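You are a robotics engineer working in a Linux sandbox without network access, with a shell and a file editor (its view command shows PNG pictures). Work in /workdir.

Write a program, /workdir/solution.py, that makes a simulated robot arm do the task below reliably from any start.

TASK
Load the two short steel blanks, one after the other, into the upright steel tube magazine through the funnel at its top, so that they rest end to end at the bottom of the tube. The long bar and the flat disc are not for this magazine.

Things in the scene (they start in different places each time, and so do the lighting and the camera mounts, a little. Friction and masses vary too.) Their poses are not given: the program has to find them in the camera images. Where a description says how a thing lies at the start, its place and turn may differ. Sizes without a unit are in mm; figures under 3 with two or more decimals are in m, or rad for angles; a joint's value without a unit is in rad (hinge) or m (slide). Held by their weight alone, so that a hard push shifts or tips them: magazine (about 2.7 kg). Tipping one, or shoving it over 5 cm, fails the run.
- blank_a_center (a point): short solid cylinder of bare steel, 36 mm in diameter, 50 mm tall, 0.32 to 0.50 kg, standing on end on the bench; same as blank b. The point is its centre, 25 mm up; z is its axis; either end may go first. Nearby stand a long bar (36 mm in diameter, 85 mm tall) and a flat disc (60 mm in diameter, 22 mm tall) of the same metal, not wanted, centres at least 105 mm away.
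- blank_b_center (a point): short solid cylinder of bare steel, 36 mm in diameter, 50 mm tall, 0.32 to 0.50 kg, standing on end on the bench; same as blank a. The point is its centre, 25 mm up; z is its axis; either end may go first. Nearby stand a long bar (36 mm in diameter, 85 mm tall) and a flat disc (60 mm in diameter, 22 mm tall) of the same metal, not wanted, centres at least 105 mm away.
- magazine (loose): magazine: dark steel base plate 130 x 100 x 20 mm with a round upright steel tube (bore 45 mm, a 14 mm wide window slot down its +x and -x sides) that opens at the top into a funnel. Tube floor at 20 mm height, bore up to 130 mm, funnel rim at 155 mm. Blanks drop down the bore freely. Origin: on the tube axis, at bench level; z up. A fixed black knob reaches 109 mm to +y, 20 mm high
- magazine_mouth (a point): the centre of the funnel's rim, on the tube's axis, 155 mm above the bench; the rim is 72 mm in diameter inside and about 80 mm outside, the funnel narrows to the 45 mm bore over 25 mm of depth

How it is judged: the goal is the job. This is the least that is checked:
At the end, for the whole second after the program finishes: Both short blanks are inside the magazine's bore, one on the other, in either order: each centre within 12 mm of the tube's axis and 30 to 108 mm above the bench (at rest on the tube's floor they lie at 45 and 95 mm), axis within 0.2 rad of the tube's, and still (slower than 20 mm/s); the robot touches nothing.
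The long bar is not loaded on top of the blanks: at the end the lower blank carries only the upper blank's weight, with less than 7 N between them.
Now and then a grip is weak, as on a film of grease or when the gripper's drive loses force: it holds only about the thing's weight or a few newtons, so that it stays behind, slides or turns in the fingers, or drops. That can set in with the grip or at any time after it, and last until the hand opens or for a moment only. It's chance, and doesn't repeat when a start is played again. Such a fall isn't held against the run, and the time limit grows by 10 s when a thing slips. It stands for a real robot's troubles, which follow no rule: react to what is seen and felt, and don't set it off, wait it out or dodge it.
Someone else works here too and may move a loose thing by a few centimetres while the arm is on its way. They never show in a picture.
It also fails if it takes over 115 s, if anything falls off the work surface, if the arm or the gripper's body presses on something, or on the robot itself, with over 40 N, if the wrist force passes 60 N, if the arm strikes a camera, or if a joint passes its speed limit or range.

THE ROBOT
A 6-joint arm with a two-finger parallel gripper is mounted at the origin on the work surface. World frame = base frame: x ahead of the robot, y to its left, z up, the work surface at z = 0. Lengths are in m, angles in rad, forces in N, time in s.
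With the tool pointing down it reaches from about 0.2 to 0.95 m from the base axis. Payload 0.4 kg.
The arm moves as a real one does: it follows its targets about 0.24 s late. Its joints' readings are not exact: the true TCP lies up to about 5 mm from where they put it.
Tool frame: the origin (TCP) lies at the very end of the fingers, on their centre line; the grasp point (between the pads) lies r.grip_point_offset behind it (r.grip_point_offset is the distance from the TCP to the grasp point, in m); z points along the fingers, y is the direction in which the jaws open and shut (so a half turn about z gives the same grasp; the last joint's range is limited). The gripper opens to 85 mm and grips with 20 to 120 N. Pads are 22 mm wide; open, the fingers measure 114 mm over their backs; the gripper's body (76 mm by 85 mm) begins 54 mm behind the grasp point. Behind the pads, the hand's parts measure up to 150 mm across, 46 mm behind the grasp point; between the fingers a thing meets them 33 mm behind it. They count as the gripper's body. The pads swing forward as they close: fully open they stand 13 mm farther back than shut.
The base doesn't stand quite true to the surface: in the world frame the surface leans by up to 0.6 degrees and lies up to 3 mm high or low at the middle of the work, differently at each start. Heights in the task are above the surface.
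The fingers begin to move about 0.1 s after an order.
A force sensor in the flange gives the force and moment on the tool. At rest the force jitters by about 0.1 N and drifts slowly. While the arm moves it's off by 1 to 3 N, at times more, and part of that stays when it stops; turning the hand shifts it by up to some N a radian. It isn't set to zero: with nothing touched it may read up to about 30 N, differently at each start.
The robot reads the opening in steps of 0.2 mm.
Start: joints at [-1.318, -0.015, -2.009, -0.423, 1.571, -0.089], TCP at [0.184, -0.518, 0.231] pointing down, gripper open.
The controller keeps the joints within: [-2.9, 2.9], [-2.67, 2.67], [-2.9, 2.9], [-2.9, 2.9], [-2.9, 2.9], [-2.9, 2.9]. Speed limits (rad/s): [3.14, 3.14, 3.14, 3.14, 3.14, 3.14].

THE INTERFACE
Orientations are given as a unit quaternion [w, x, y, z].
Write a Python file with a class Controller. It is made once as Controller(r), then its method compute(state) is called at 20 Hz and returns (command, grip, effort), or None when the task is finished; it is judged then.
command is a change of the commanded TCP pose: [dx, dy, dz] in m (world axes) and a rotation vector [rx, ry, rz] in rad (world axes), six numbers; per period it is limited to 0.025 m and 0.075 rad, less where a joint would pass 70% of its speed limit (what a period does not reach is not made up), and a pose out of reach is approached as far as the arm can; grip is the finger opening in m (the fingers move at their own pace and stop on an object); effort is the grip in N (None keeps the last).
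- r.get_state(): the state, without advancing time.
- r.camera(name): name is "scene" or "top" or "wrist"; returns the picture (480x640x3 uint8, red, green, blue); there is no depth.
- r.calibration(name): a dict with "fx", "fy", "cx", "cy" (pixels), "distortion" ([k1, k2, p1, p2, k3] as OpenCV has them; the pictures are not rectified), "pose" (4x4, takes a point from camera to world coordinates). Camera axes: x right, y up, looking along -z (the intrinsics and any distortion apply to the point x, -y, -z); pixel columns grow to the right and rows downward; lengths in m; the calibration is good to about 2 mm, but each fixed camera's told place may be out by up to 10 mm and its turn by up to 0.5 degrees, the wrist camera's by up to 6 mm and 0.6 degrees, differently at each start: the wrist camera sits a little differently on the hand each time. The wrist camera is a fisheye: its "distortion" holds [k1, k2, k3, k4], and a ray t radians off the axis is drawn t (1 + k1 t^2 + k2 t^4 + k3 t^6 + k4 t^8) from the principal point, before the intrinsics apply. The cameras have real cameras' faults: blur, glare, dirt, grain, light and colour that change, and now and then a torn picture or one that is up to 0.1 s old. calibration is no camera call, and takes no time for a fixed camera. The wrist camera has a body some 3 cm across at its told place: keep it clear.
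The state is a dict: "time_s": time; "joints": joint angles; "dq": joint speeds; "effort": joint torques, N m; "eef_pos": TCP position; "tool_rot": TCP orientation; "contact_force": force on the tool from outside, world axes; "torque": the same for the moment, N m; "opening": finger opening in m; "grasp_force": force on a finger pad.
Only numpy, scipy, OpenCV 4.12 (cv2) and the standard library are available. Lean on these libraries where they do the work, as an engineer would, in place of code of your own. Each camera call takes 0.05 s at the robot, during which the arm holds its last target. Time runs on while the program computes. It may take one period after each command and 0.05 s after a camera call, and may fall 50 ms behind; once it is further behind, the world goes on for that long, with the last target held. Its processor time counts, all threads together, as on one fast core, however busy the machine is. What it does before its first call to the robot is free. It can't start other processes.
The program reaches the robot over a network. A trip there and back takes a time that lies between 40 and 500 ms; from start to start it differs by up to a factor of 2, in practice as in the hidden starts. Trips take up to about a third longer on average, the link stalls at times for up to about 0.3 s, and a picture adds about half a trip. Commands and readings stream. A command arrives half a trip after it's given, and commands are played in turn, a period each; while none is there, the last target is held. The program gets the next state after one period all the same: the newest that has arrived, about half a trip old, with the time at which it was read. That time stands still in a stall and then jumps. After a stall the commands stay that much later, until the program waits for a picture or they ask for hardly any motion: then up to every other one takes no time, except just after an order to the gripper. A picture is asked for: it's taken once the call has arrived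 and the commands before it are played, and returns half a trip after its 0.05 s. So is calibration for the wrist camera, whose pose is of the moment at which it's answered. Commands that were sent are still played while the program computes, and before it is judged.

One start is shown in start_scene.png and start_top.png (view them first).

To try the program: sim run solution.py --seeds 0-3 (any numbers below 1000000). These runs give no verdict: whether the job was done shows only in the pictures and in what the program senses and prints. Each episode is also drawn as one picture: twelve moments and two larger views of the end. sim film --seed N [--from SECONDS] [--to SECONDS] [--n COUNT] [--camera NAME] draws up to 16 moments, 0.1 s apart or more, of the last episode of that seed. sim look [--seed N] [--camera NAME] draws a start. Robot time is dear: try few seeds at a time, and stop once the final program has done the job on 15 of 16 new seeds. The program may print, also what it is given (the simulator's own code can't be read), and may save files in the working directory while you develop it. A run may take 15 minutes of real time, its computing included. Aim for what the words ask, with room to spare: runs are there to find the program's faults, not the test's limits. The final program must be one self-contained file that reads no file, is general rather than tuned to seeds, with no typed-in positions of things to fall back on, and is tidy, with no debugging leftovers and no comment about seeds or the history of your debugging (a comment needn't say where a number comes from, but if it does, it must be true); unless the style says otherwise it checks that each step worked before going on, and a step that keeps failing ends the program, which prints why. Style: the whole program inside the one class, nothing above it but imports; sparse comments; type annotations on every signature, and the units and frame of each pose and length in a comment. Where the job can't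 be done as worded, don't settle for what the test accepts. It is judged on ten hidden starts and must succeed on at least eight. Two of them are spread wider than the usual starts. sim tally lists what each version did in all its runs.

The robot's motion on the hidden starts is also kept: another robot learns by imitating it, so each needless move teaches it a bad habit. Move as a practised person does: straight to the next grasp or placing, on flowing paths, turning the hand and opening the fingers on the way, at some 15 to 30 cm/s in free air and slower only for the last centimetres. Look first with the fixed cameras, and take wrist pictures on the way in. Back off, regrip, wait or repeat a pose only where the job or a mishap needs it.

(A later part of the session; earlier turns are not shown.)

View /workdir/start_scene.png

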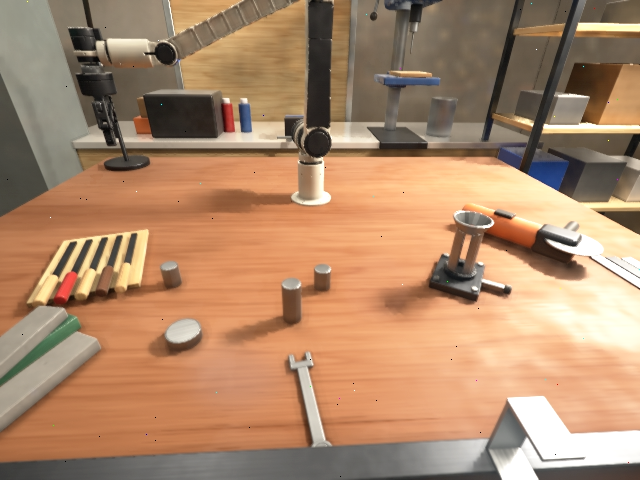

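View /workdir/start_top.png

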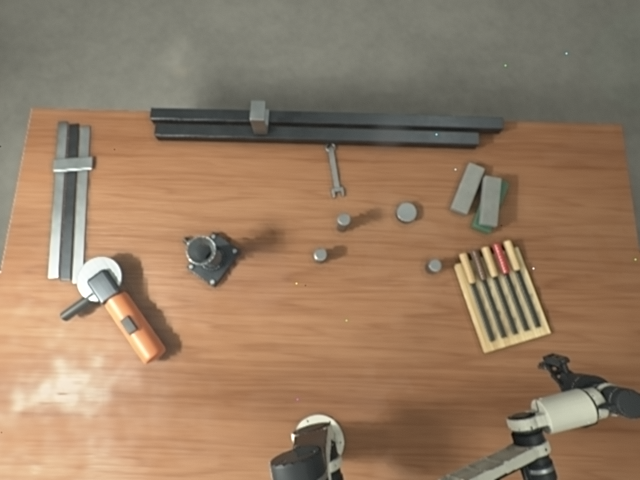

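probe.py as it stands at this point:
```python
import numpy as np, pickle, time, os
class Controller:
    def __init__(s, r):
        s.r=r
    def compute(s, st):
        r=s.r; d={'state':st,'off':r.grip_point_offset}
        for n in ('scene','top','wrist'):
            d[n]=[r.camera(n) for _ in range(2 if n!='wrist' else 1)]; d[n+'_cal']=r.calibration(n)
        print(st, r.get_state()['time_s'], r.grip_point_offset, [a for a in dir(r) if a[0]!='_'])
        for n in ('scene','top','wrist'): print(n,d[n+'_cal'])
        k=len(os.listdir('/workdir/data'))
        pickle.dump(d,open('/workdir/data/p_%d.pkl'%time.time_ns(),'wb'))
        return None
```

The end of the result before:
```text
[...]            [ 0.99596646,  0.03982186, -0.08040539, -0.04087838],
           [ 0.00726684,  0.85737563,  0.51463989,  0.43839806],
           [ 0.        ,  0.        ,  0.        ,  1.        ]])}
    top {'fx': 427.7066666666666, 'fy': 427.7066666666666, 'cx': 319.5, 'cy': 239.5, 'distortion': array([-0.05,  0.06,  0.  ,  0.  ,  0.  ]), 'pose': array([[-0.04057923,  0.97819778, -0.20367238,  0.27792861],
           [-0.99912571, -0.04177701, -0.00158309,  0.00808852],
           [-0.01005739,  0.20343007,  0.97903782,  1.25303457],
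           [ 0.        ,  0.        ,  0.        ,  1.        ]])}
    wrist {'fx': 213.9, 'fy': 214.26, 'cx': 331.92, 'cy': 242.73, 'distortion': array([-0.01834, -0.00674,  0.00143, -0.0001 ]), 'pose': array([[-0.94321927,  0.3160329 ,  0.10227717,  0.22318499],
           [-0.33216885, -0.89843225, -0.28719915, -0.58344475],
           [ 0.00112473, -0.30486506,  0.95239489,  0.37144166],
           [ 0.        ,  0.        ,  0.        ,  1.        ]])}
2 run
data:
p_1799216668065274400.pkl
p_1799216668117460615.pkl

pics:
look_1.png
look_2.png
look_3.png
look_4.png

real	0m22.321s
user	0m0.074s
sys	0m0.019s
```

```bash
cd /workdir; cat > probe.py <<'E'
import numpy as np, pickle, time, os
class Controller:
    def __init__(s, r):
        s.r=r
    def compute(s, st):
        r=s.r; d={'state':st}
        for n in ('scene','top'):
            d[n]=[r.camera(n)]; d[n+'_cal']=r.calibration(n)
        f='/workdir/data/p_%d.pkl'%time.time_ns(); print(f)
        pickle.dump(d,open(f,'wb'))
        return None
E
time sim run probe.py --seeds 2-17 | grep -E "seed|pkl"
cat > mont.py <<'E'
import pickle,glob,cv2,numpy as np
fs=sorted(glob.glob('data/p_*.pkl'))
for n,sl in (('scene',np.s_[160:400,60:600]),('top',np.s_[130:370,60:600])):
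    ims=[pickle.load(open(f,'rb'))[n][0][sl][...,::-1] for f in fs]
    cv2.imwrite(f'm_{n}.png',np.vstack([np.hstack(ims[i:i+3]) for i in range(0,18,3)]))
E
python3 mont.py
```

View /workdir/m_scene.png

View /workdir/m_top.png

```text
seed 2: ran (2.18 s)
    /workdir/data/p_1799216695705229400.pkl
seed 3: ran (2.25 s)
    /workdir/data/p_1799216695453114558.pkl
seed 4: ran (2.73 s)
    /workdir/data/p_1799216698970780791.pkl
seed 5: ran (2.39 s)
    /workdir/data/p_1799216698578891396.pkl
seed 6: ran (2.43 s)
    /workdir/data/p_1799216711629603120.pkl
seed 7: ran (2.73 s)
    /workdir/data/p_1799216712447921500.pkl
seed 8: ran (2.72 s)
    /workdir/data/p_1799216716146643871.pkl
seed 9: ran (2.21 s)
    /workdir/data/p_1799216714348031790.pkl
seed 10: ran (2.53 s)
    /workdir/data/p_1799216726966447364.pkl
seed 11: ran (2.23 s)
    /workdir/data/p_1799216728500473942.pkl
seed 12: ran (2.23 s)
    /workdir/data/p_1799216728689203338.pkl
seed 13: ran (2.21 s)
    /workdir/data/p_1799216731392448735.pkl
seed 14: ran (2.33 s)
    /workdir/data/p_1799216741373692340.pkl
seed 15: ran (2.62 s)
    /workdir/data/p_1799216743309359902.pkl
seed 16: ran (2.48 s)
    /workdir/data/p_1799216743962210596.pkl
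seed 17: ran (2.12 s)
    /workdir/data/p_1799216745020271776.pkl

real	1m4.799s
user	0m0.077s
sys	0m0.033s
```

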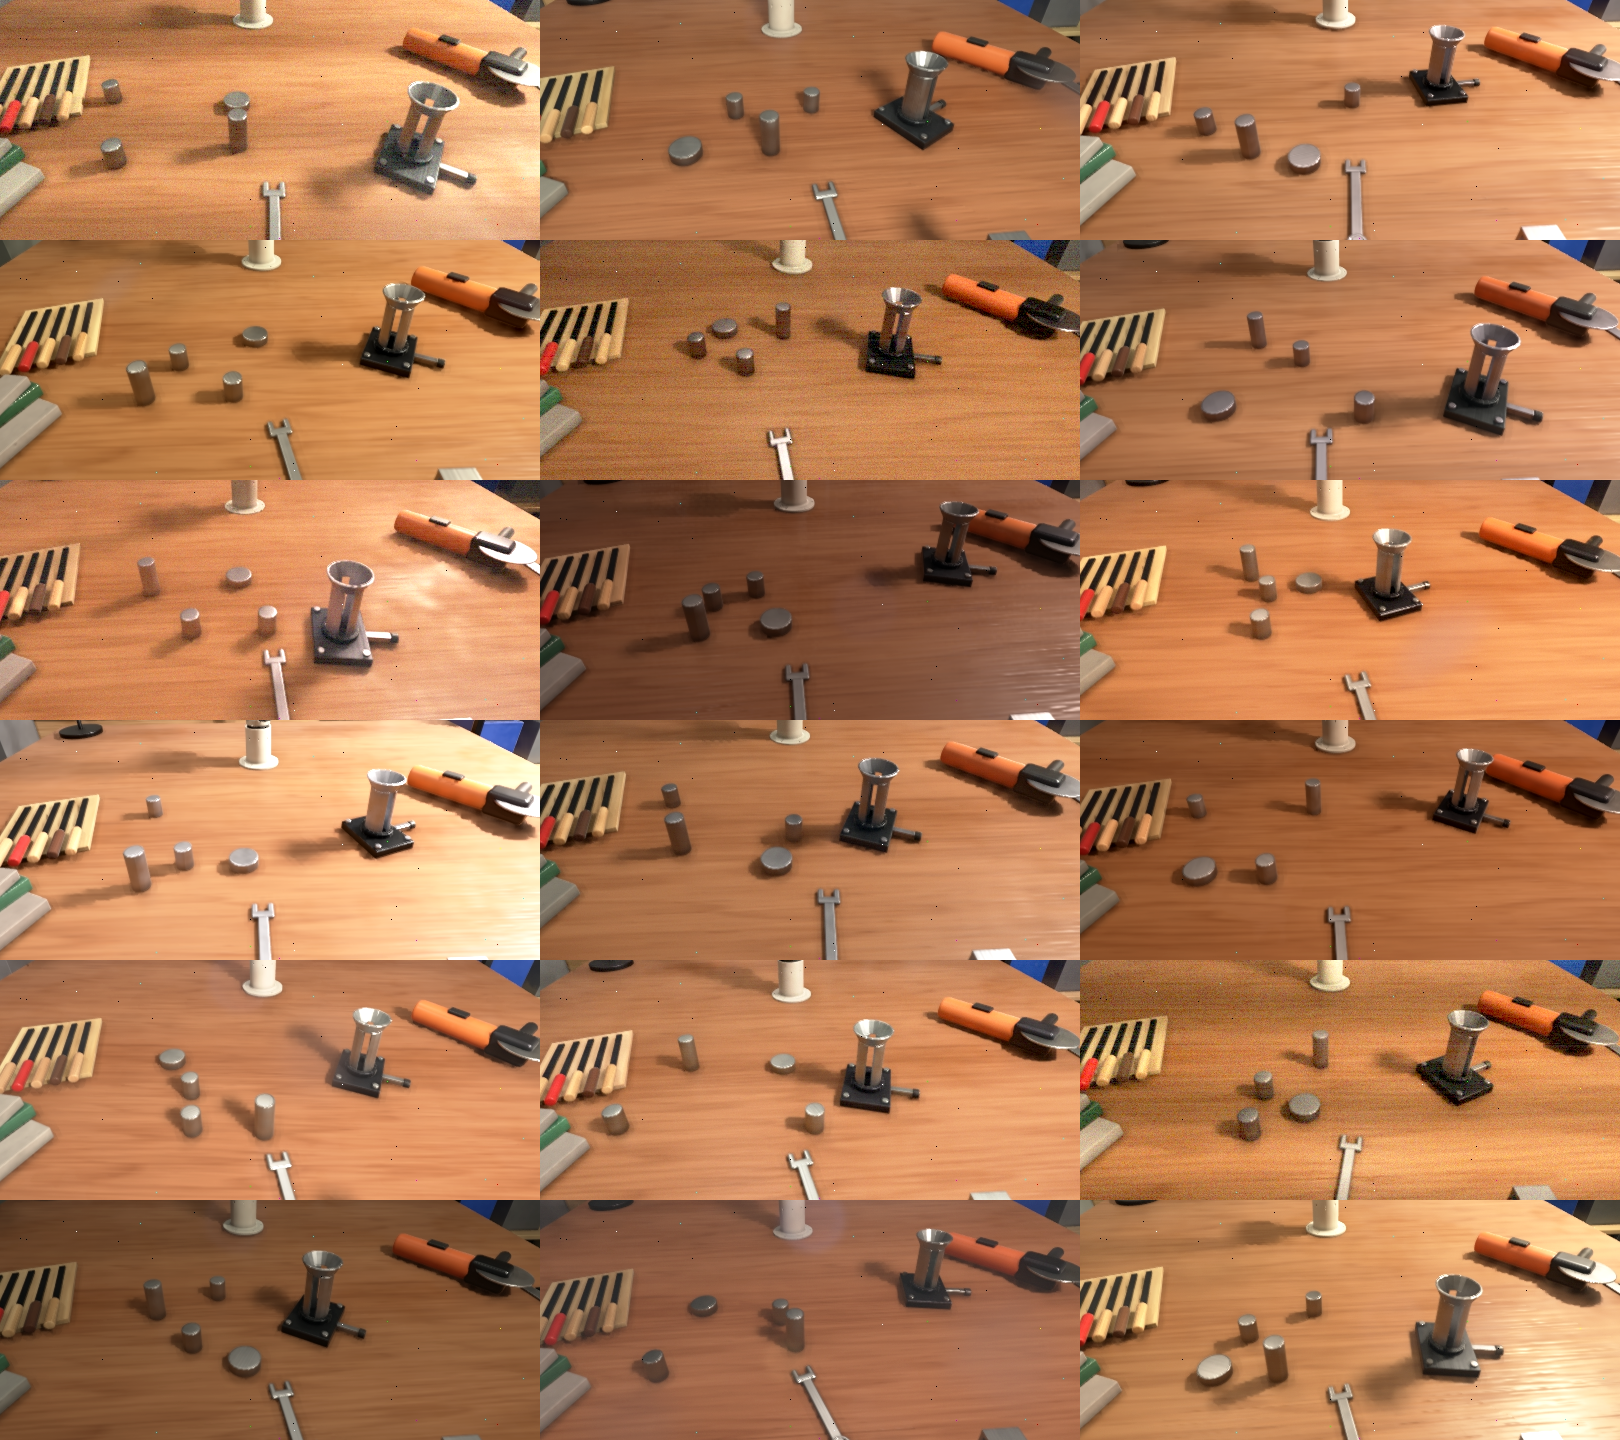

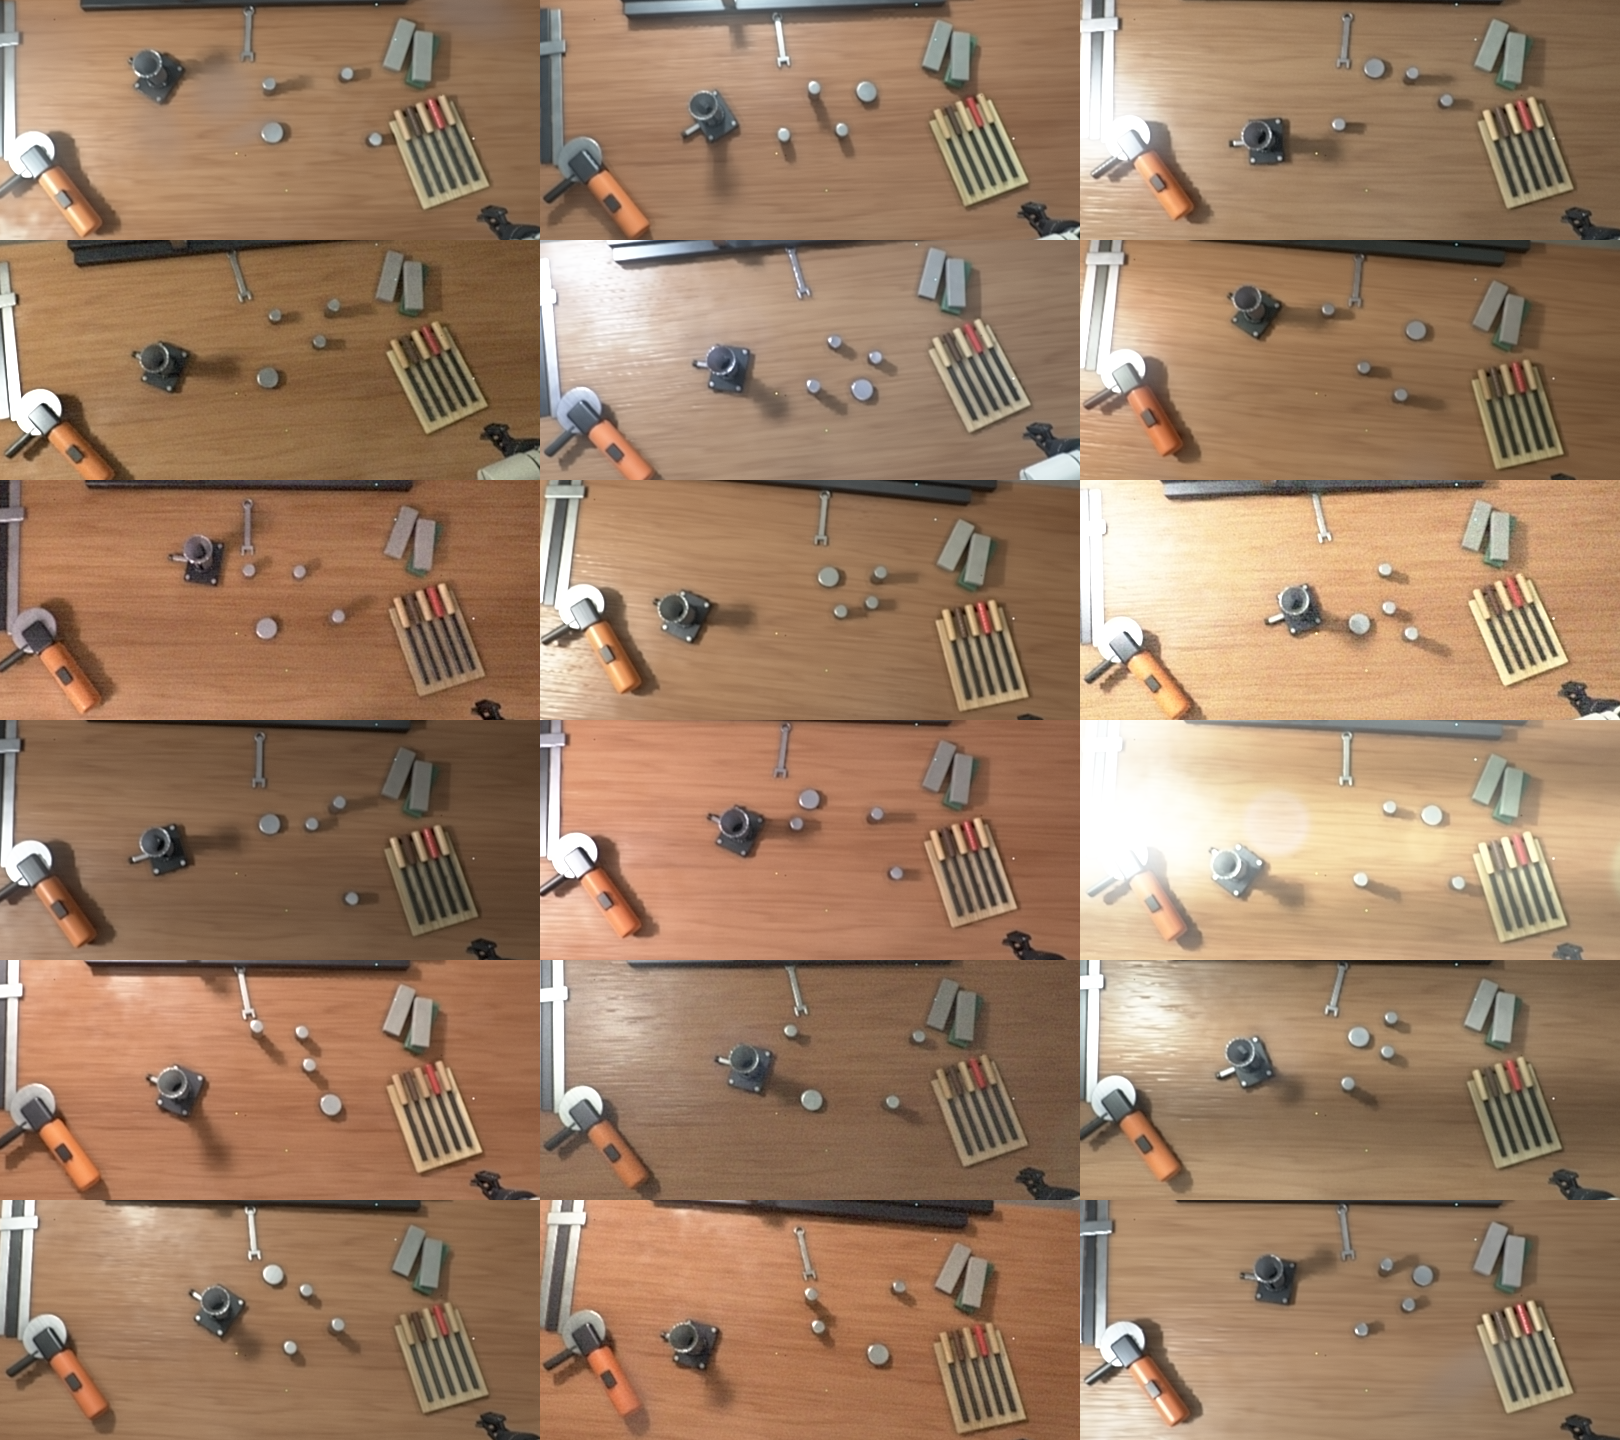

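```bash
cd /workdir; cat > fg.py <<'E'
import pickle,glob,cv2,numpy as np
fs=sorted(glob.glob('data/p_*.pkl'))
def fg(img):
    im=cv2.medianBlur(img,3)
    small=cv2.resize(im,None,fx=.25,fy=.25,interpolation=cv2.INTER_AREA)
    bg=cv2.resize(cv2.medianBlur(small,25),(640,480)).astype(np.float32)+4
    f=cv2.GaussianBlur(im.astype(np.float32),(0,0),.7)+4
    c=lambda a:(a[...,0]-a[...,2])/(a[...,0]+a[...,2])
    return 1-c(f)/np.maximum(c(bg),.05)
for n,sl in (('scene',np.s_[160:400,60:600]),('top',np.s_[130:370,60:600])):
    ims=[np.clip(fg(pickle.load(open(f,'rb'))[n][0])[sl]*200+30,0,255) for f in fs]
    cv2.imwrite(f'm_{n}.png',np.vstack([np.hstack(ims[i:i+3]) for i in range(0,18,3)]))
E
python3 fg.py
```

View /workdir/m_scene.png

View /workdir/m_top.png

```text
[ WARN:0@0.615] global loadsave.cpp:1063 imwrite_ Unsupported depth image for selected encoder is fallbacked to CV_8U.
```

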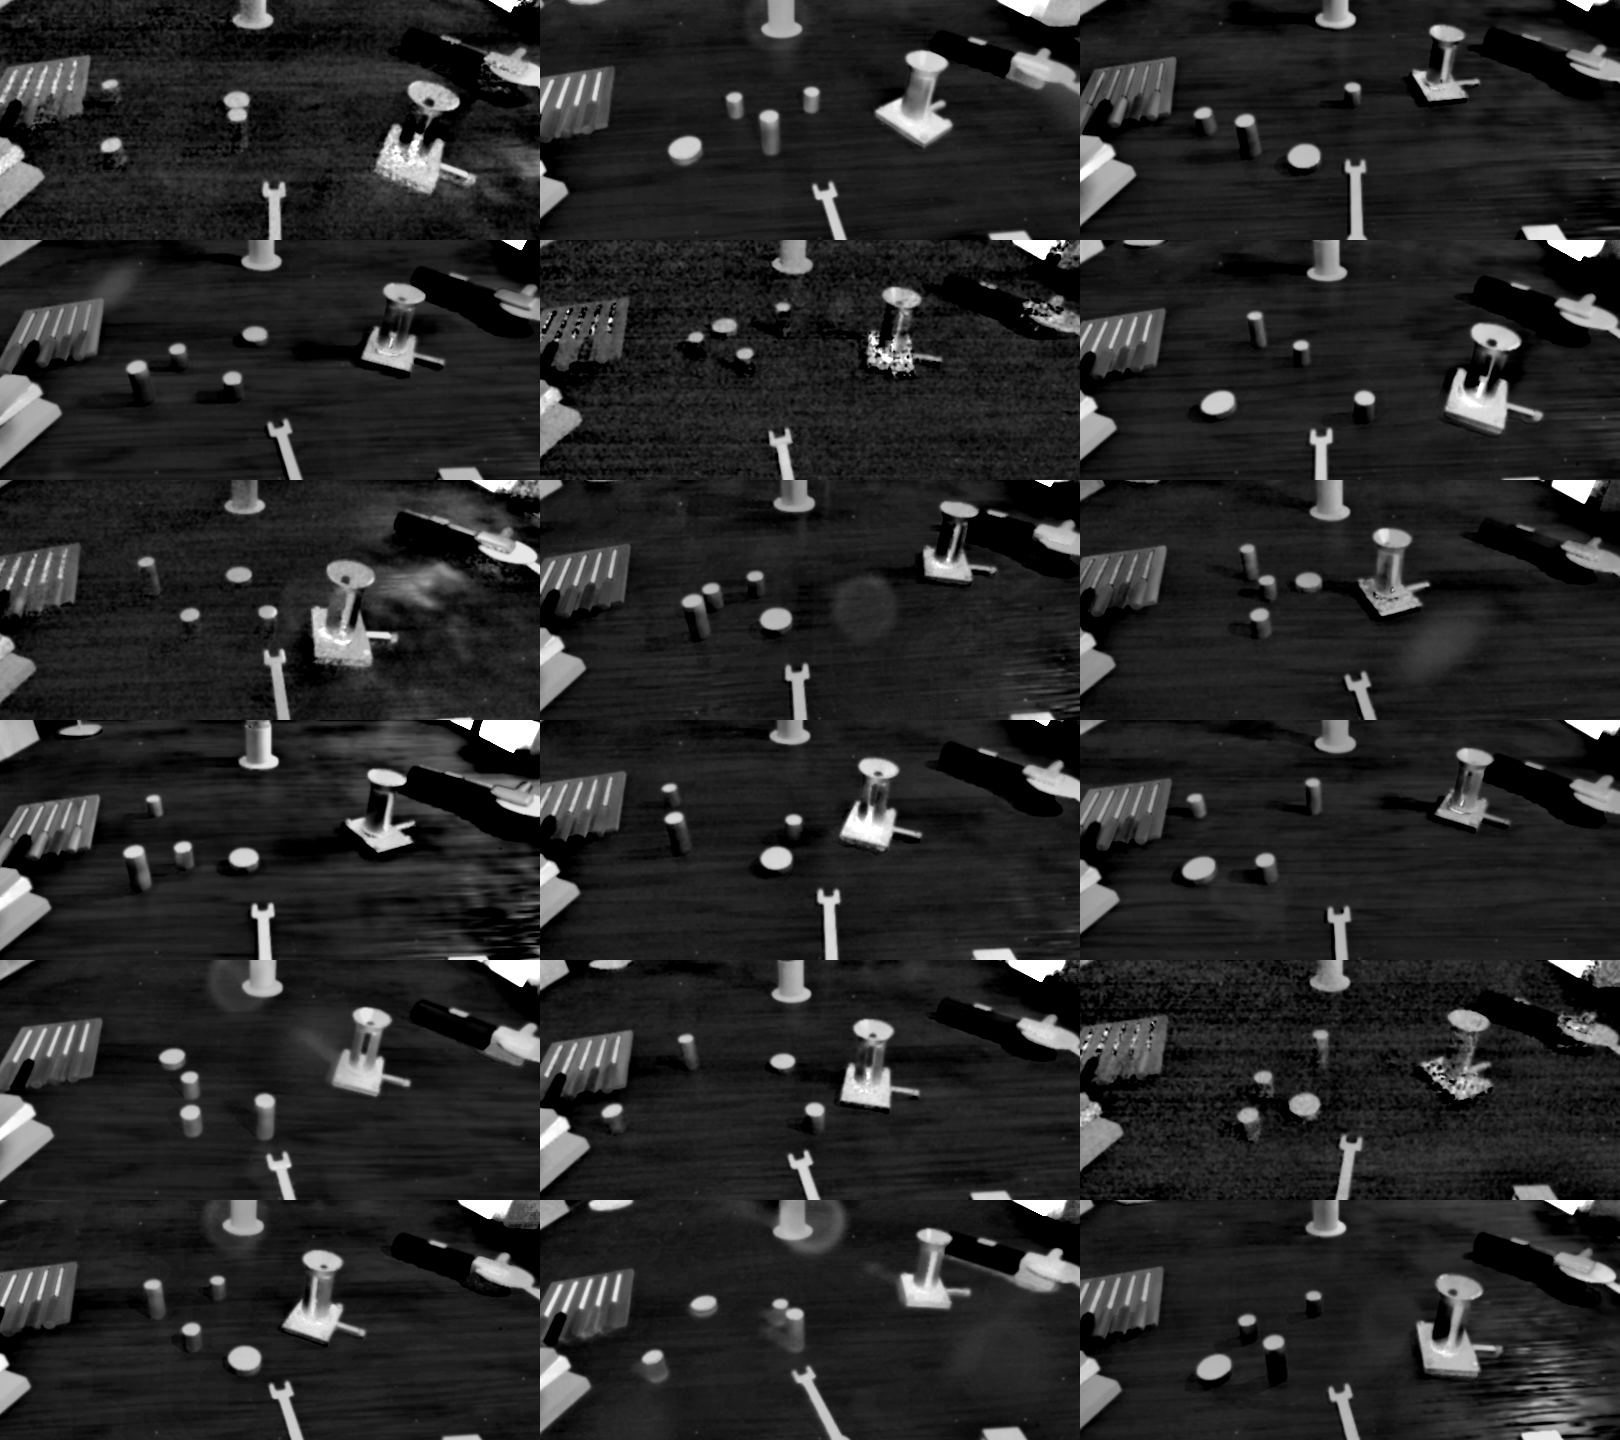

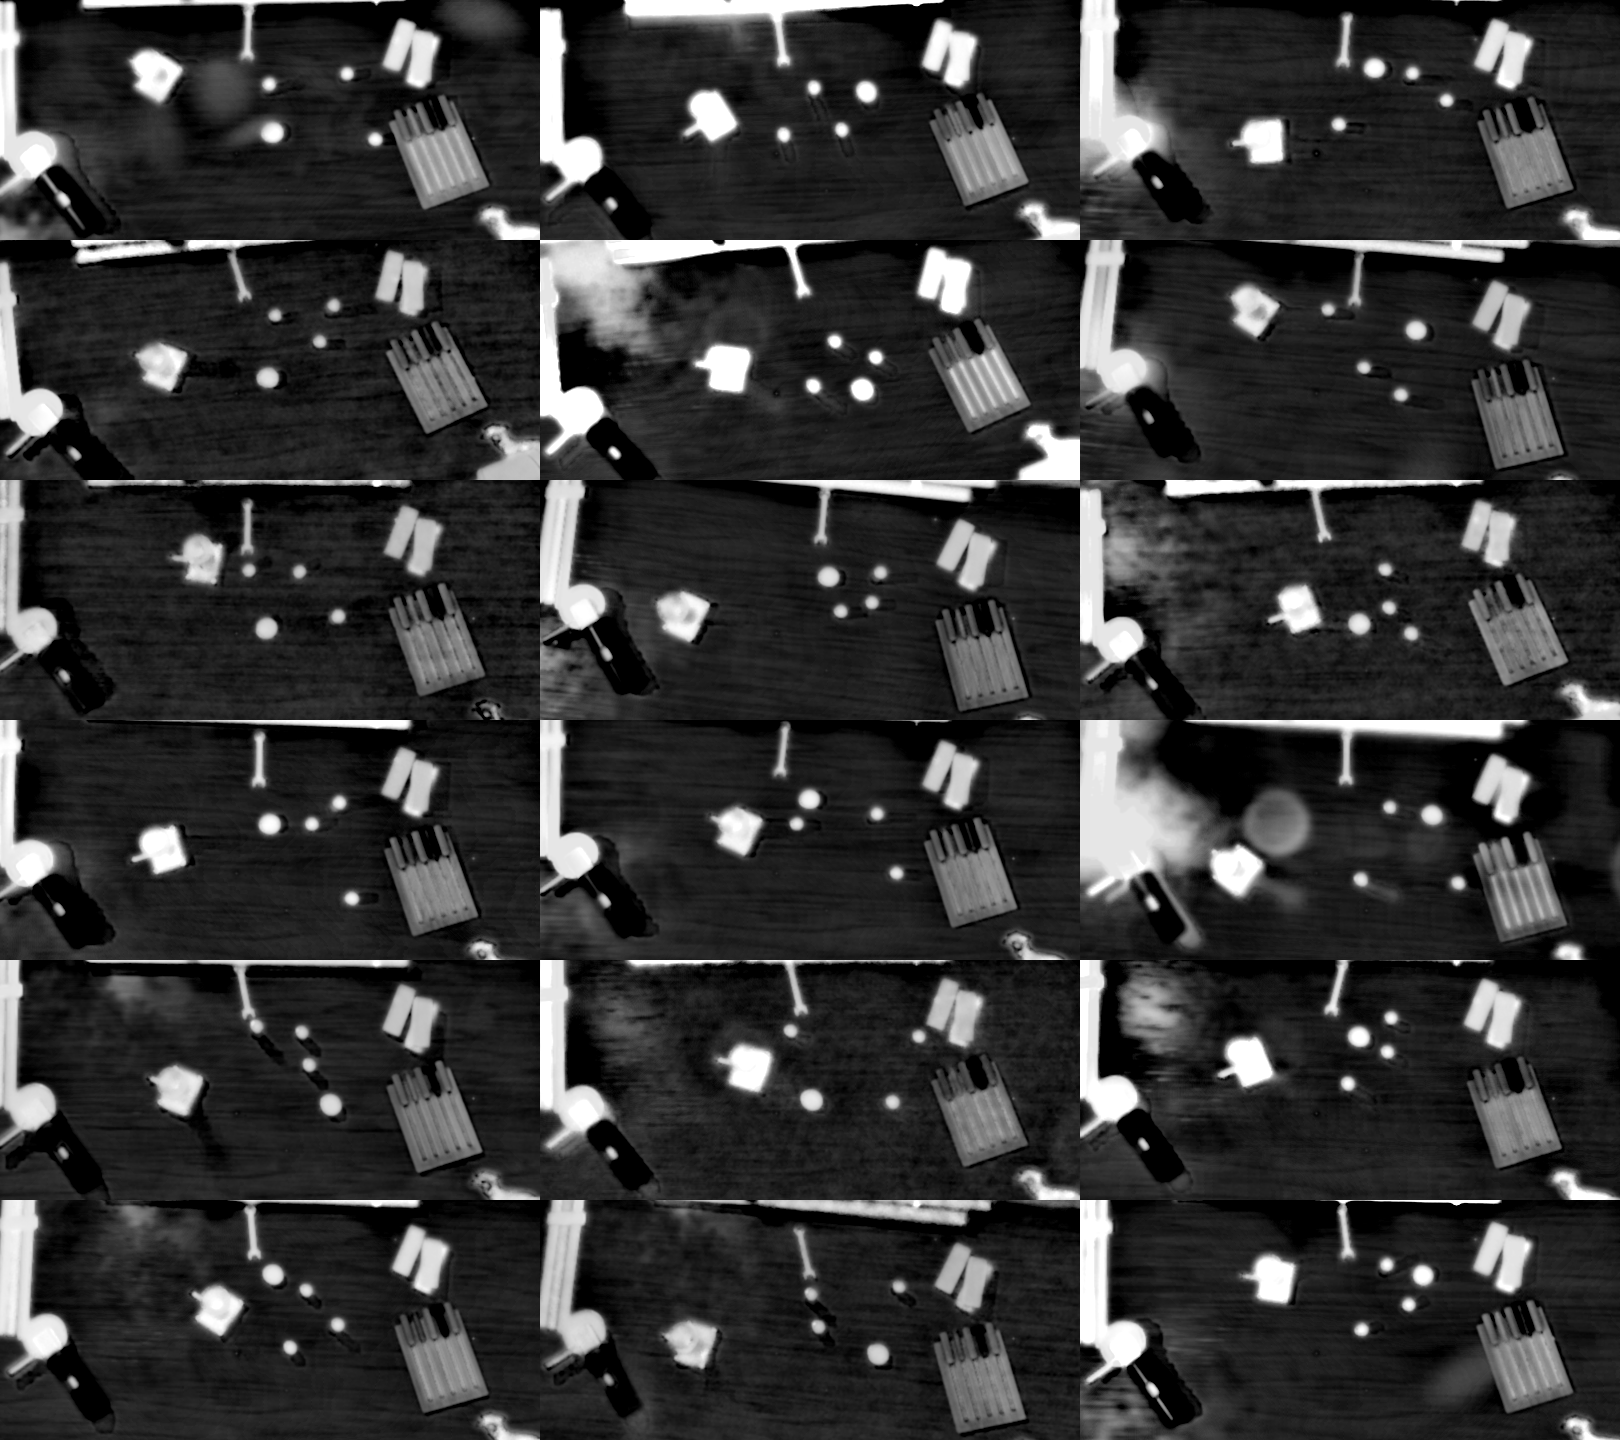

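```bash
cd /workdir; cat > vis.py <<'E'
import cv2, numpy as np
from scipy import ndimage
class V:
    PARTS={'blank':(.018,.05),'bar':(.018,.085),'disc':(.03,.022),'funnel':(.04,.155)}
    @staticmethod
    def project(cal,pts):
        T=cal['pose']; q=(pts-T[:3,3])@T[:3,:3]
        x,y,z=q[...,0],-q[...,1],-q[...,2]
        k=cal['distortion']; rho=np.hypot(x,y)+1e-9
        if len(k)==4:
            t=np.arctan2(rho,z); s=t*np.polyval([*k[::-1],1],t*t)/rho
        else:
            z=np.maximum(z,.02); s=np.polyval([k[4],k[1],k[0],1],(rho/z)**2)/z
        return np.stack([cal['cx']+cal['fx']*s*x,cal['cy']+cal['fy']*s*y],-1).astype(np.float32)
    @staticmethod
    def steel(img,win=25):
        im=cv2.medianBlur(img,3)
        small=cv2.resize(im,None,fx=.25,fy=.25,interpolation=cv2.INTER_AREA)
        bg=cv2.resize(cv2.medianBlur(small,win),(640,480)).astype(np.float32)+4
        f=cv2.GaussianBlur(im.astype(np.float32),(0,0),.7)+4
        c=lambda a:(a[...,0]-a[...,2])/(a[...,0]+a[...,2])
        return np.clip(1-c(f)/np.maximum(c(bg),.05),0,1)
    def plane(s,m,cal,xs,ys,z):
        X,Y=np.meshgrid(xs,ys,indexing='ij')
        uv=s.project(cal,np.stack([X,Y,np.full_like(X,z)],-1))
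        return cv2.remap(m,uv,None,cv2.INTER_LINEAR)
    @staticmethod
    def roundness(m,rin,rout,n=16):
        # weakest half of the inside-to-outside steps
        def sh(dx,dy): return cv2.warpAffine(m,np.float32([[1,0,-dx],[0,1,-dy]]),m.shape[::-1])
        st=np.sort([sh(rin*np.cos(a),rin*np.sin(a))-sh(rout*np.cos(a),rout*np.sin(a)) for a in np.arange(n)*2*np.pi/n],0)
        return st[1:n*3//4].mean(0)
    def survey(s,views):
        st=.004; xs=np.arange(.15,.9,st); ys=np.arange(-.55,.55,st)
        sc={}
        for n,(m,cal) in views.items():
            for k,(r,h) in s.PARTS.items():
                if n=='top' and k=='funnel':
                    p=s.plane(m,cal,xs,ys,.06); sc[n,k]=s.roundness(p,.04/st,.095/st)
                else:
                    p=s.plane(m,cal,xs,ys,h); sc[n,k]=s.roundness(p,(r-.007)/st,(r+.007)/st)
        cands={}
        for k in s.PARTS:
            a=sc['top',k]; pk=np.argwhere((a==ndimage.maximum_filter(a,9))&(a>.1))
            cands[k]=pk[np.argsort(-a[tuple(pk.T)])[:8]]
        best=None
        wide={k:ndimage.maximum_filter(sc['scene',k],7 if k=='funnel' else 3) for k in s.PARTS}
        for d in np.ndindex(21,21):
            d=np.array(d)-10; tot=-.001*d@d; found=[]
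            for k in ('funnel','disc','bar','blank','blank'):
                c=cands[k]; j=np.clip(c+d,0,np.array(a.shape)-1)
                v=np.sqrt(sc['top',k][tuple(c.T)]*np.maximum(wide[k][tuple(j.T)],.01))
                for f in found: v[np.hypot(*(c-f[1]).T)<.06/st]=0
                i=v.argmax(); found.append((k,c[i],v[i],sc['top',k][tuple(c[i])],wide[k][tuple(j[i])])); tot+=v[i]
            if best is None or tot>best[0]: best=(tot,d,found)
        return best[1]*st,[(k,np.array([xs[c[0]],ys[c[1]]]),v,a,b) for k,c,v,a,b in best[2]]
if __name__=='__main__':
    import pickle,glob,time
    v=V(); out=[]
    for f in sorted(glob.glob('data/p_*.pkl')):
        d=pickle.load(open(f,'rb')); t=time.process_time()
        off,found=v.survey({n:(v.steel(d[n][0]),d[n+'_cal']) for n in ('top','scene')})
        print('%.2f'%(time.process_time()-t),off,' '.join('%s(%.2f %.2f) %.2f/%.2f'%(k[:3],*p,a,b) for k,p,_,a,b in found))
        im=d['scene'][0][...,::-1].copy()
        for k,p,*_ in found:
            r,h=v.PARTS[k]; a=np.linspace(0,6.28,30)
            uv=v.project(d['scene_cal'],np.c_[p[0]+off[0]+r*np.cos(a),p[1]+off[1]+r*np.sin(a),a*0+h])
            cv2.polylines(im,[np.int32(uv*16)],True,{'blank':(0,255,0),'bar':(0,0,255)}.get(k,(255,0,0)),1,cv2.LINE_AA,4)
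        out.append(im[160:400,60:600])
    cv2.imwrite('m_scene.png',np.vstack([np.hstack(out[i:i+3]) for i in range(0,18,3)]))
E
python3 vis.py
```

View /workdir/m_scene.png

```text
0.73 [-0.016 -0.004] fun(0.65 0.29) 0.97/0.62 dis(0.48 -0.04) 0.64/0.59 bar(0.60 -0.04) 0.72/0.65 bla(0.64 -0.26) 0.75/0.77 bla(0.45 -0.33) 0.76/0.63
0.61 [ 0.02  -0.012] fun(0.53 0.26) 0.97/0.72 dis(0.58 -0.19) 0.72/0.74 bar(0.58 -0.03) 0.75/0.71 bla(0.47 -0.11) 0.78/0.65 bla(0.46 0.06) 0.75/0.68
0.61 [0.008 0.008] fun(0.43 0.22) 0.98/0.58 dis(0.65 -0.09) 0.74/0.76 bar(0.62 -0.19) 0.71/0.73 bla(0.55 -0.29) 0.75/0.71 bla(0.47 0.02) 0.77/0.68
0.59 [0.    0.008] fun(0.52 0.27) 0.93/0.64 dis(0.46 -0.02) 0.69/0.62 bar(0.64 -0.23) 0.62/0.72 bla(0.64 -0.07) 0.63/0.71 bla(0.55 -0.19) 0.64/0.67
0.46 [ 0.004 -0.004] fun(0.49 0.19) 0.92/0.60 dis(0.40 -0.17) 0.66/0.57 bar(0.41 -0.03) 0.72/0.62 bla(0.54 -0.11) 0.73/0.69 bla(0.48 -0.22) 0.73/0.66
0.52 [-0.008 -0.004] fun(0.63 0.27) 0.91/0.69 dis(0.62 -0.21) 0.66/0.81 bar(0.42 -0.16) 0.69/0.56 bla(0.65 0.06) 0.64/0.84 bla(0.49 -0.06) 0.69/0.69
0.58 [0. 0.] fun(0.62 0.15) 0.86/0.56 dis(0.43 -0.03) 0.67/0.59 bar(0.46 -0.23) 0.67/0.58 bla(0.60 0.02) 0.62/0.69 bla(0.59 -0.12) 0.61/0.68
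0.59 [-0.004  0.004] fun(0.43 0.33) 0.91/0.56 dis(0.59 -0.06) 0.68/0.71 bar(0.60 -0.20) 0.63/0.66 bla(0.49 -0.10) 0.70/0.64 bla(0.52 -0.19) 0.68/0.64
0.59 [-0.004  0.   ] fun(0.49 0.12) 0.97/0.56 dis(0.45 -0.05) 0.67/0.52 bar(0.41 -0.19) 0.67/0.50 bla(0.60 -0.13) 0.67/0.64 bla(0.49 -0.14) 0.69/0.57
0.59 [0.02  0.004] fun(0.47 0.25) 0.99/0.72 dis(0.55 -0.05) 0.74/0.82 bar(0.61 -0.24) 0.69/0.82 bla(0.55 -0.17) 0.74/0.79 bla(0.35 -0.28) 0.73/0.60
0.44 [0.004 0.   ] fun(0.50 0.17) 0.98/0.71 dis(0.61 -0.03) 0.73/0.87 bar(0.56 -0.22) 0.67/0.81 bla(0.53 0.00) 0.76/0.81 bla(0.39 -0.29) 0.71/0.69
0.54 [ 0.02  -0.004] fun(0.38 0.30) 0.93/0.51 dis(0.59 -0.25) 0.65/0.65 bar(0.38 -0.05) 0.68/0.56 bla(0.60 -0.13) 0.69/0.68 bla(0.39 -0.33) 0.71/0.56
0.50 [ 0.016 -0.004] fun(0.46 0.23) 0.93/0.64 dis(0.43 -0.21) 0.69/0.67 bar(0.65 0.01) 0.62/0.69 bla(0.55 -0.14) 0.64/0.71 bla(0.64 -0.12) 0.65/0.70
0.46 [-0.008 -0.004] fun(0.54 0.15) 0.94/0.73 dis(0.45 -0.02) 0.70/0.72 bar(0.44 -0.24) 0.64/0.64 bla(0.63 -0.34) 0.66/0.80 bla(0.65 0.04) 0.65/0.79
0.44 [ 0.    -0.004] fun(0.54 0.26) 0.96/0.62 dis(0.62 -0.05) 0.75/0.64 bar(0.47 -0.02) 0.80/0.53 bla(0.67 -0.15) 0.75/0.63 bla(0.57 -0.13) 0.74/0.61
0.44 [ 0.012 -0.004] fun(0.51 0.14) 0.98/0.66 dis(0.64 -0.01) 0.72/0.80 bar(0.48 -0.20) 0.70/0.58 bla(0.41 -0.07) 0.77/0.66 bla(0.59 -0.11) 0.67/0.74
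0.42 [0.02  0.012] fun(0.41 0.29) 0.85/0.55 dis(0.44 -0.23) 0.66/0.61 bar(0.58 -0.02) 0.60/0.60 bla(0.49 -0.05) 0.67/0.64 bla(0.64 -0.27) 0.59/0.71
0.40 [ 0.02  -0.004] fun(0.60 0.21) 0.98/0.54 dis(0.63 -0.21) 0.72/0.72 bar(0.64 -0.11) 0.74/0.72 bla(0.53 -0.17) 0.80/0.68 bla(0.46 -0.04) 0.76/0.62
```

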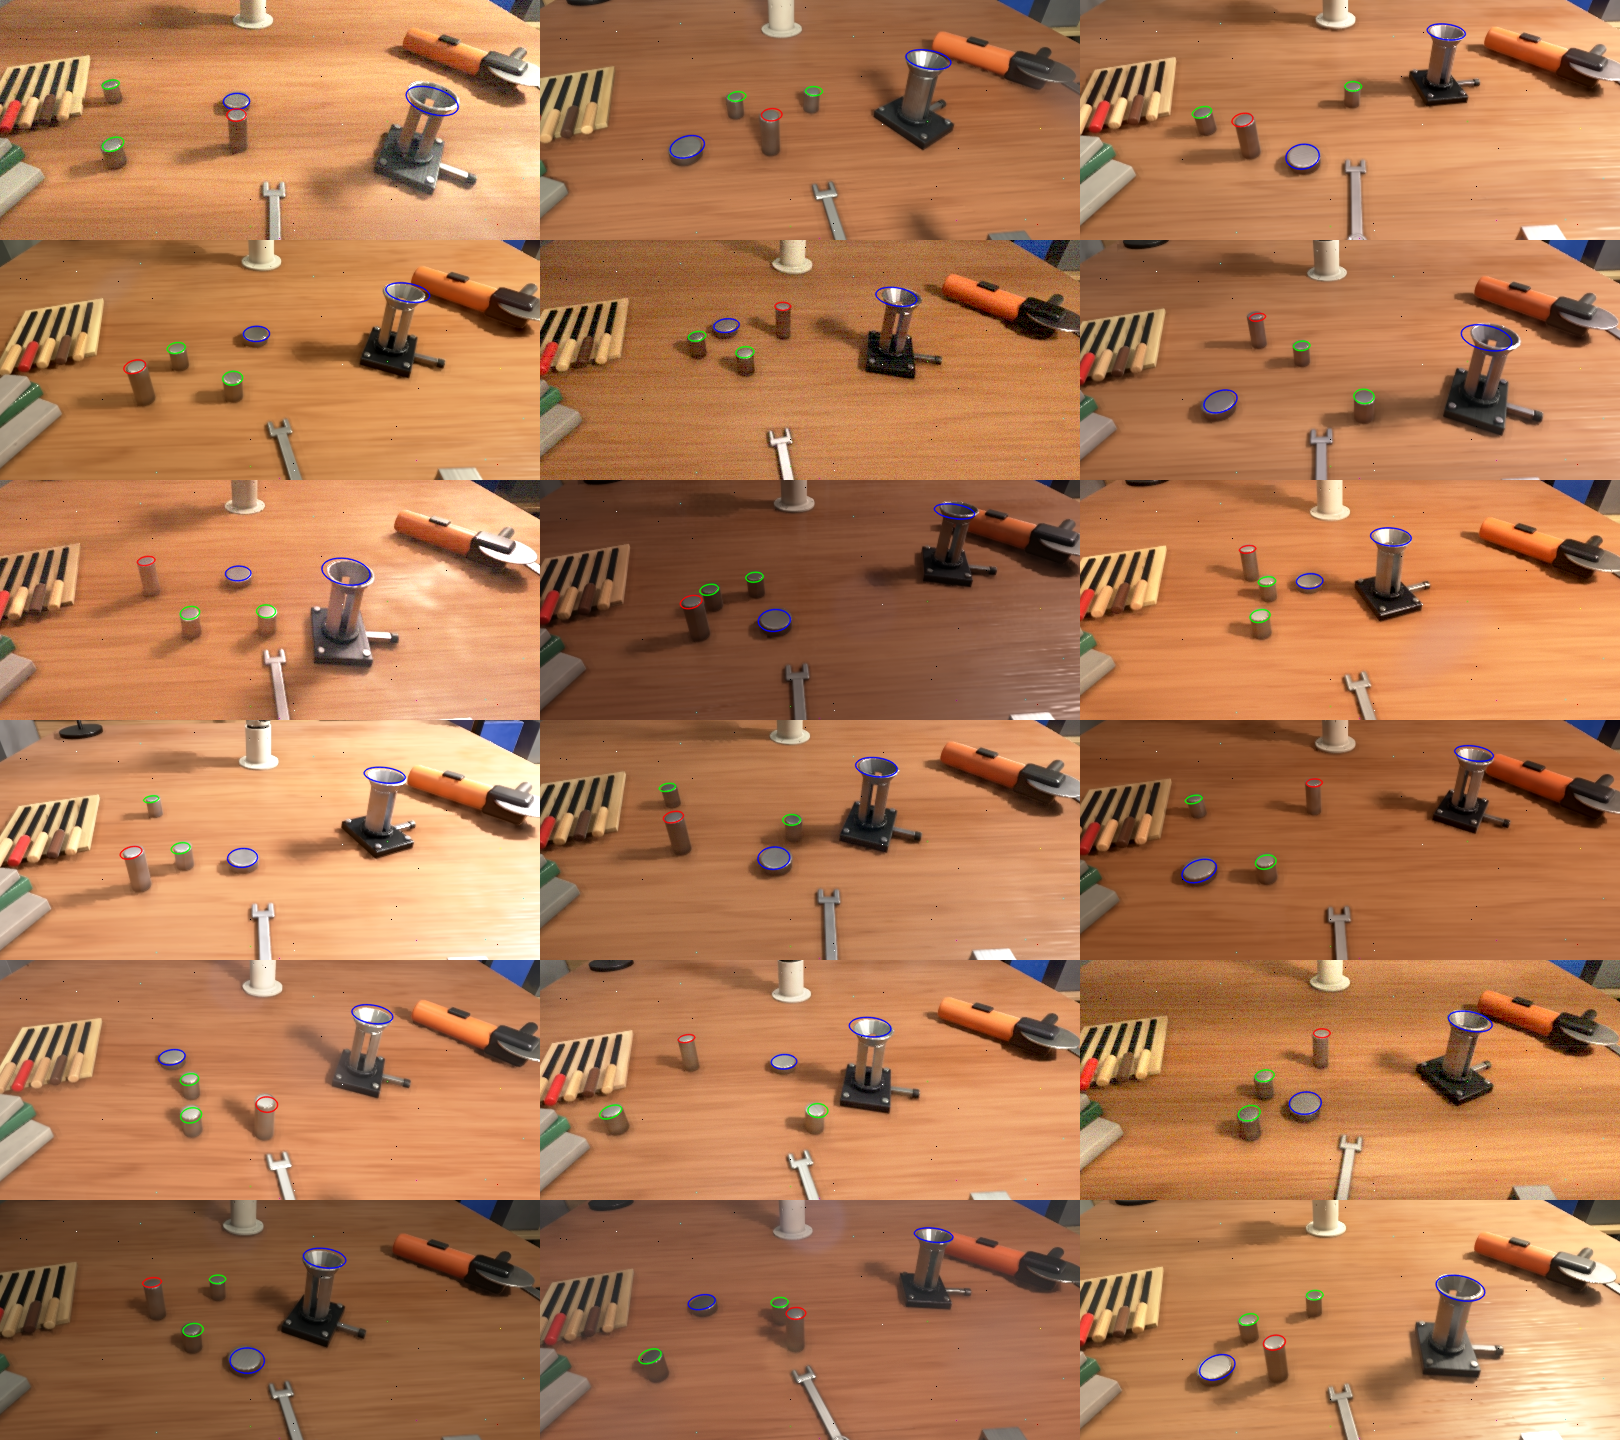

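```bash
cd /workdir; mkdir -p log; cat > explore.py <<'E'
import pickle,time
from scipy.spatial.transform import Rotation as R
E
sed '/^if __name__/,$d' vis.py >> explore.py; cat >> explore.py <<'E'
class Controller(V):
    def __init__(s,r):
        s.r=r; s.g=s.run(); s.log=[]; s.pics=[]; s.grip=.085; s.eff=60
    def compute(s,st):
        s.st=st
        c=next(s.g,None)
        if c is None:
            f='/workdir/log/e_%d.pkl'%time.time_ns(); print(f); pickle.dump((s.log,s.pics),open(f,'wb')); return None
        s.log.append((st,s.p.copy(),s.R.as_quat(),s.grip)); return c,s.grip,s.eff
    def down(s,yaw): return R.from_euler('xz',[np.pi,yaw])
    def move(s,p,Rt=None,v=.25):
        p0,R0=s.p.copy(),s.R; rv=(Rt*R0.inv()).as_rotvec() if Rt is not None else np.zeros(3)
        n=int(max(np.linalg.norm(p-p0)/v*1.5,np.linalg.norm(rv)/1.0*1.5,.5)*20)
        for i in range(1,n+1):
            u=i/n;u=u*u*(3-2*u); q=p0+(p-p0)*u; Rq=R.from_rotvec(rv*u)*R0
            c=np.r_[q-s.p,(Rq*s.R.inv()).as_rotvec()]; s.p,s.R=q,Rq; yield c
    def wait(s,n):
        for i in range(n): yield np.zeros(6)
    def pic(s,tag,cal=True):
        t0=s.r.get_state()['time_s']; im=s.r.camera('wrist'); st=s.r.get_state(); cal=s.r.calibration('wrist')
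        s.pics.append((tag,im,st,cal,s.r.get_state())); print(tag,t0,st['time_s'],s.r.get_state()['time_s'],st['eef_pos']-s.p,st['contact_force'],st['opening'],st['grasp_force']); return im,cal
    def run(s):
        s.p=s.st['eef_pos'].copy(); s.R=R.from_quat(s.st['tool_rot'],scalar_first=True)
        s.pic('start')
        off,found=s.survey({n:(s.steel(s.r.camera(n)),s.r.calibration(n)) for n in ('top','scene')})
        print(off,found)
        b=found[3][1]+off/2; m=found[0][1]+off/2
        yield from s.move(np.r_[b,.12],s.down(0.))
        yield from s.wait(8)
        im,cal=s.pic('hover')
        xs=b[0]+np.arange(-.07,.07,.001); ys=b[1]+np.arange(-.07,.07,.001)
        a=s.roundness(s.plane(s.steel(im,51),cal,xs,ys,.05),14,22); i,j=np.unravel_index(a.argmax(),a.shape); print(a.max(),xs[i]-b[0],ys[j]-b[1]); b=np.array([xs[i],ys[j]])
        yield from s.move(np.r_[b,.075]); yield from s.wait(8); s.pic('low')
        yield from s.move(np.r_[b,.028],v=.1); yield from s.wait(6)
        s.grip=0.;yield from s.wait(25); s.pic('grip')
        yield from s.move(np.r_[b,.23]); yield from s.wait(8); s.pic('up')
        yield from s.move(np.r_[m-[.04,0],.23]); yield from s.wait(8); s.pic('fun-40')
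        yield from s.move(np.r_[m,.21]); yield from s.wait(8); s.pic('fun')
        yield from s.move(np.r_[m,.23]); yield from s.move(np.r_[b,.23]);yield from s.move(np.r_[b,.030]); yield from s.wait(6)
        s.grip=.055; yield from s.wait(15); s.pic('open55')
E
sim run explore.py --seeds 0-1
```

```text
seed 0: ran (27.09 s, 0.14 s of it while the program computed)
  peaks (forces smoothed over 0.04 s; joint_speed as a share of its limit): {'wrist_N': 6.19, 'joint_speed': 0.17}
  printed:
    start 0.0 0.2667 0.5833 [-6.53400961e-06  2.20907870e-05  1.32269712e-06] [  4.26175951   7.62270035 -13.05848404] 0.08543200000000001 0.0
    [-0.016 -0.004] [('funnel', array([0.654, 0.29 ]), np.float32(0.80386144), np.float32(0.9745773), np.float32(0.6630497)), ('disc', array([ 0.478, -0.042]), np.float32(0.60468763), np.float32(0.64034396), np.float32(0.5710167)), ('bar', array([ 0.602, -0.038]), np.float32(0.6809352), np.float32(0.72169185), np.float32(0.6424802)), ('blank', array([ 0.638, -0.262]), np.float32(0.7657343), np.float32(0.75194496), np.float32(0.7797765)), ('blank', array([ 0.446, -0.33 ]), np.float32(0.6773623), np.float32(0.7610281), np.float32(0.6028946))]
    hover 5.175 5.6333 5.9 [ 0.00025153 -0.00246134  0.00274113] [ -4.67037889   3.93710267 -13.34610974] 0.08507 0.0
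    0.9658706 -0.0010000000000000009 -0.0009999999999999454
    low 6.7833 7.2167 7.4833 [ 0.00058445 -0.00213192  0.00323362] [ -4.27821811   4.66907183 -13.07204814] 0.08507 0.0
    grip 9.7167 10.2083 10.4667 [ 0.00101891 -0.00231814  0.00326048] [-4.08756157  4.07308544 -9.88995948] 0.033485 62.733844220638275
    up 12.0667 12.4833 12.8167 [-1.60409826e-05 -1.95929572e-03  1.00704361e-03] [ -3.7860952    4.3818278  -18.20791595] 0.033485 61.89619371201843
    fun-40 16.5167 17.0 17.2833 [ 0.00044389 -0.00250872  0.00258355] [ -4.0018252    3.44856088 -18.27193695] 0.033485 61.89687289763242
    fun 18.1667 18.625 18.9 [-0.00016719 -0.00146881  0.00279147] [ -4.64545771   4.52274378 -18.81035273] 0.033485 61.89193082274869
    open55 24.925 25.4083 25.6667 [ 0.00051309 -0.00237526  0.00279773] [ -4.00864301   4.45050377 -13.3149686 ] 0.055024 0.0
    /workdir/log/e_1799216971867718973.pkl
seed 1: ran (27.86 s, 0.23 s of it while the program computed)
  peaks (forces smoothed over 0.04 s; joint_speed as a share of its limit): {'wrist_N': 5.78, 'joint_speed': 0.23}
  printed:
    start 0.0 0.4167 0.85 [ 6.53698022e-06 -1.33484358e-05  5.48177707e-05] [ 1.21835862 -7.45863986 -3.52362258] 0.08543200000000001 0.0
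    [ 0.02  -0.012] [('funnel', array([0.526, 0.262]), np.float32(0.8345881), np.float32(0.9710234), np.float32(0.7173229)), ('disc', array([ 0.582, -0.19 ]), np.float32(0.72981036), np.float32(0.72587156), np.float32(0.73377055)), ('bar', array([ 0.582, -0.034]), np.float32(0.7335332), np.float32(0.7539526), np.float32(0.7136668)), ('blank', array([ 0.466, -0.106]), np.float32(0.71322316), np.float32(0.7776079), np.float32(0.65416944)), ('blank', array([0.458, 0.058]), np.float32(0.7092541), np.float32(0.7493241), np.float32(0.6713269))]
    hover 5.7583 6.425 6.825 [ 0.00184584 -0.00205891  0.00262877] [ 2.31089463 -1.41431573 -3.23280881] 0.08507 0.0
    0.8602979 -0.002999999999999947 -0.00599999999999995
    low 7.75 8.35 8.7583 [ 0.00193569 -0.00248598  0.00298436] [ 2.89926493 -1.69926537 -2.76787722] 0.08507 0.0
    grip 11.0833 11.7417 12.1 [ 0.00291145 -0.00161295  0.00342522] [ 3.25842373 -1.61217734  2.69453385] 0.033485 62.405060929013416
    up 13.6917 14.325 14.725 [ 0.0016332  -0.00155107  0.00157531] [ 2.72868421 -1.46849432 -7.14514598] 0.033485 61.43012798333075
    fun-40 17.3083 17.9333 18.3583 [ 0.00203391 -0.0020268   0.0025563 ] [ 2.81170275 -1.17382521 -6.69722785] 0.033485 61.4260618085973
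    fun 19.2583 19.9167 20.275 [ 0.00132931 -0.00040047  0.00275586] [ 3.01802844 -2.1310228  -6.63678367] 0.033485 61.42566165653989
    open55 25.3167 25.9333 26.3667 [ 0.00208815 -0.00169025  0.00268071] [ 3.34048309 -1.15832997 -2.91081755] 0.055024 0.0
    /workdir/log/e_1799216970102994522.pkl
seed 0 drawn, picture: /workdir/pics/film_20_0.png
seed 1 drawn, picture: /workdir/pics/film_20_1.png
2 run
```

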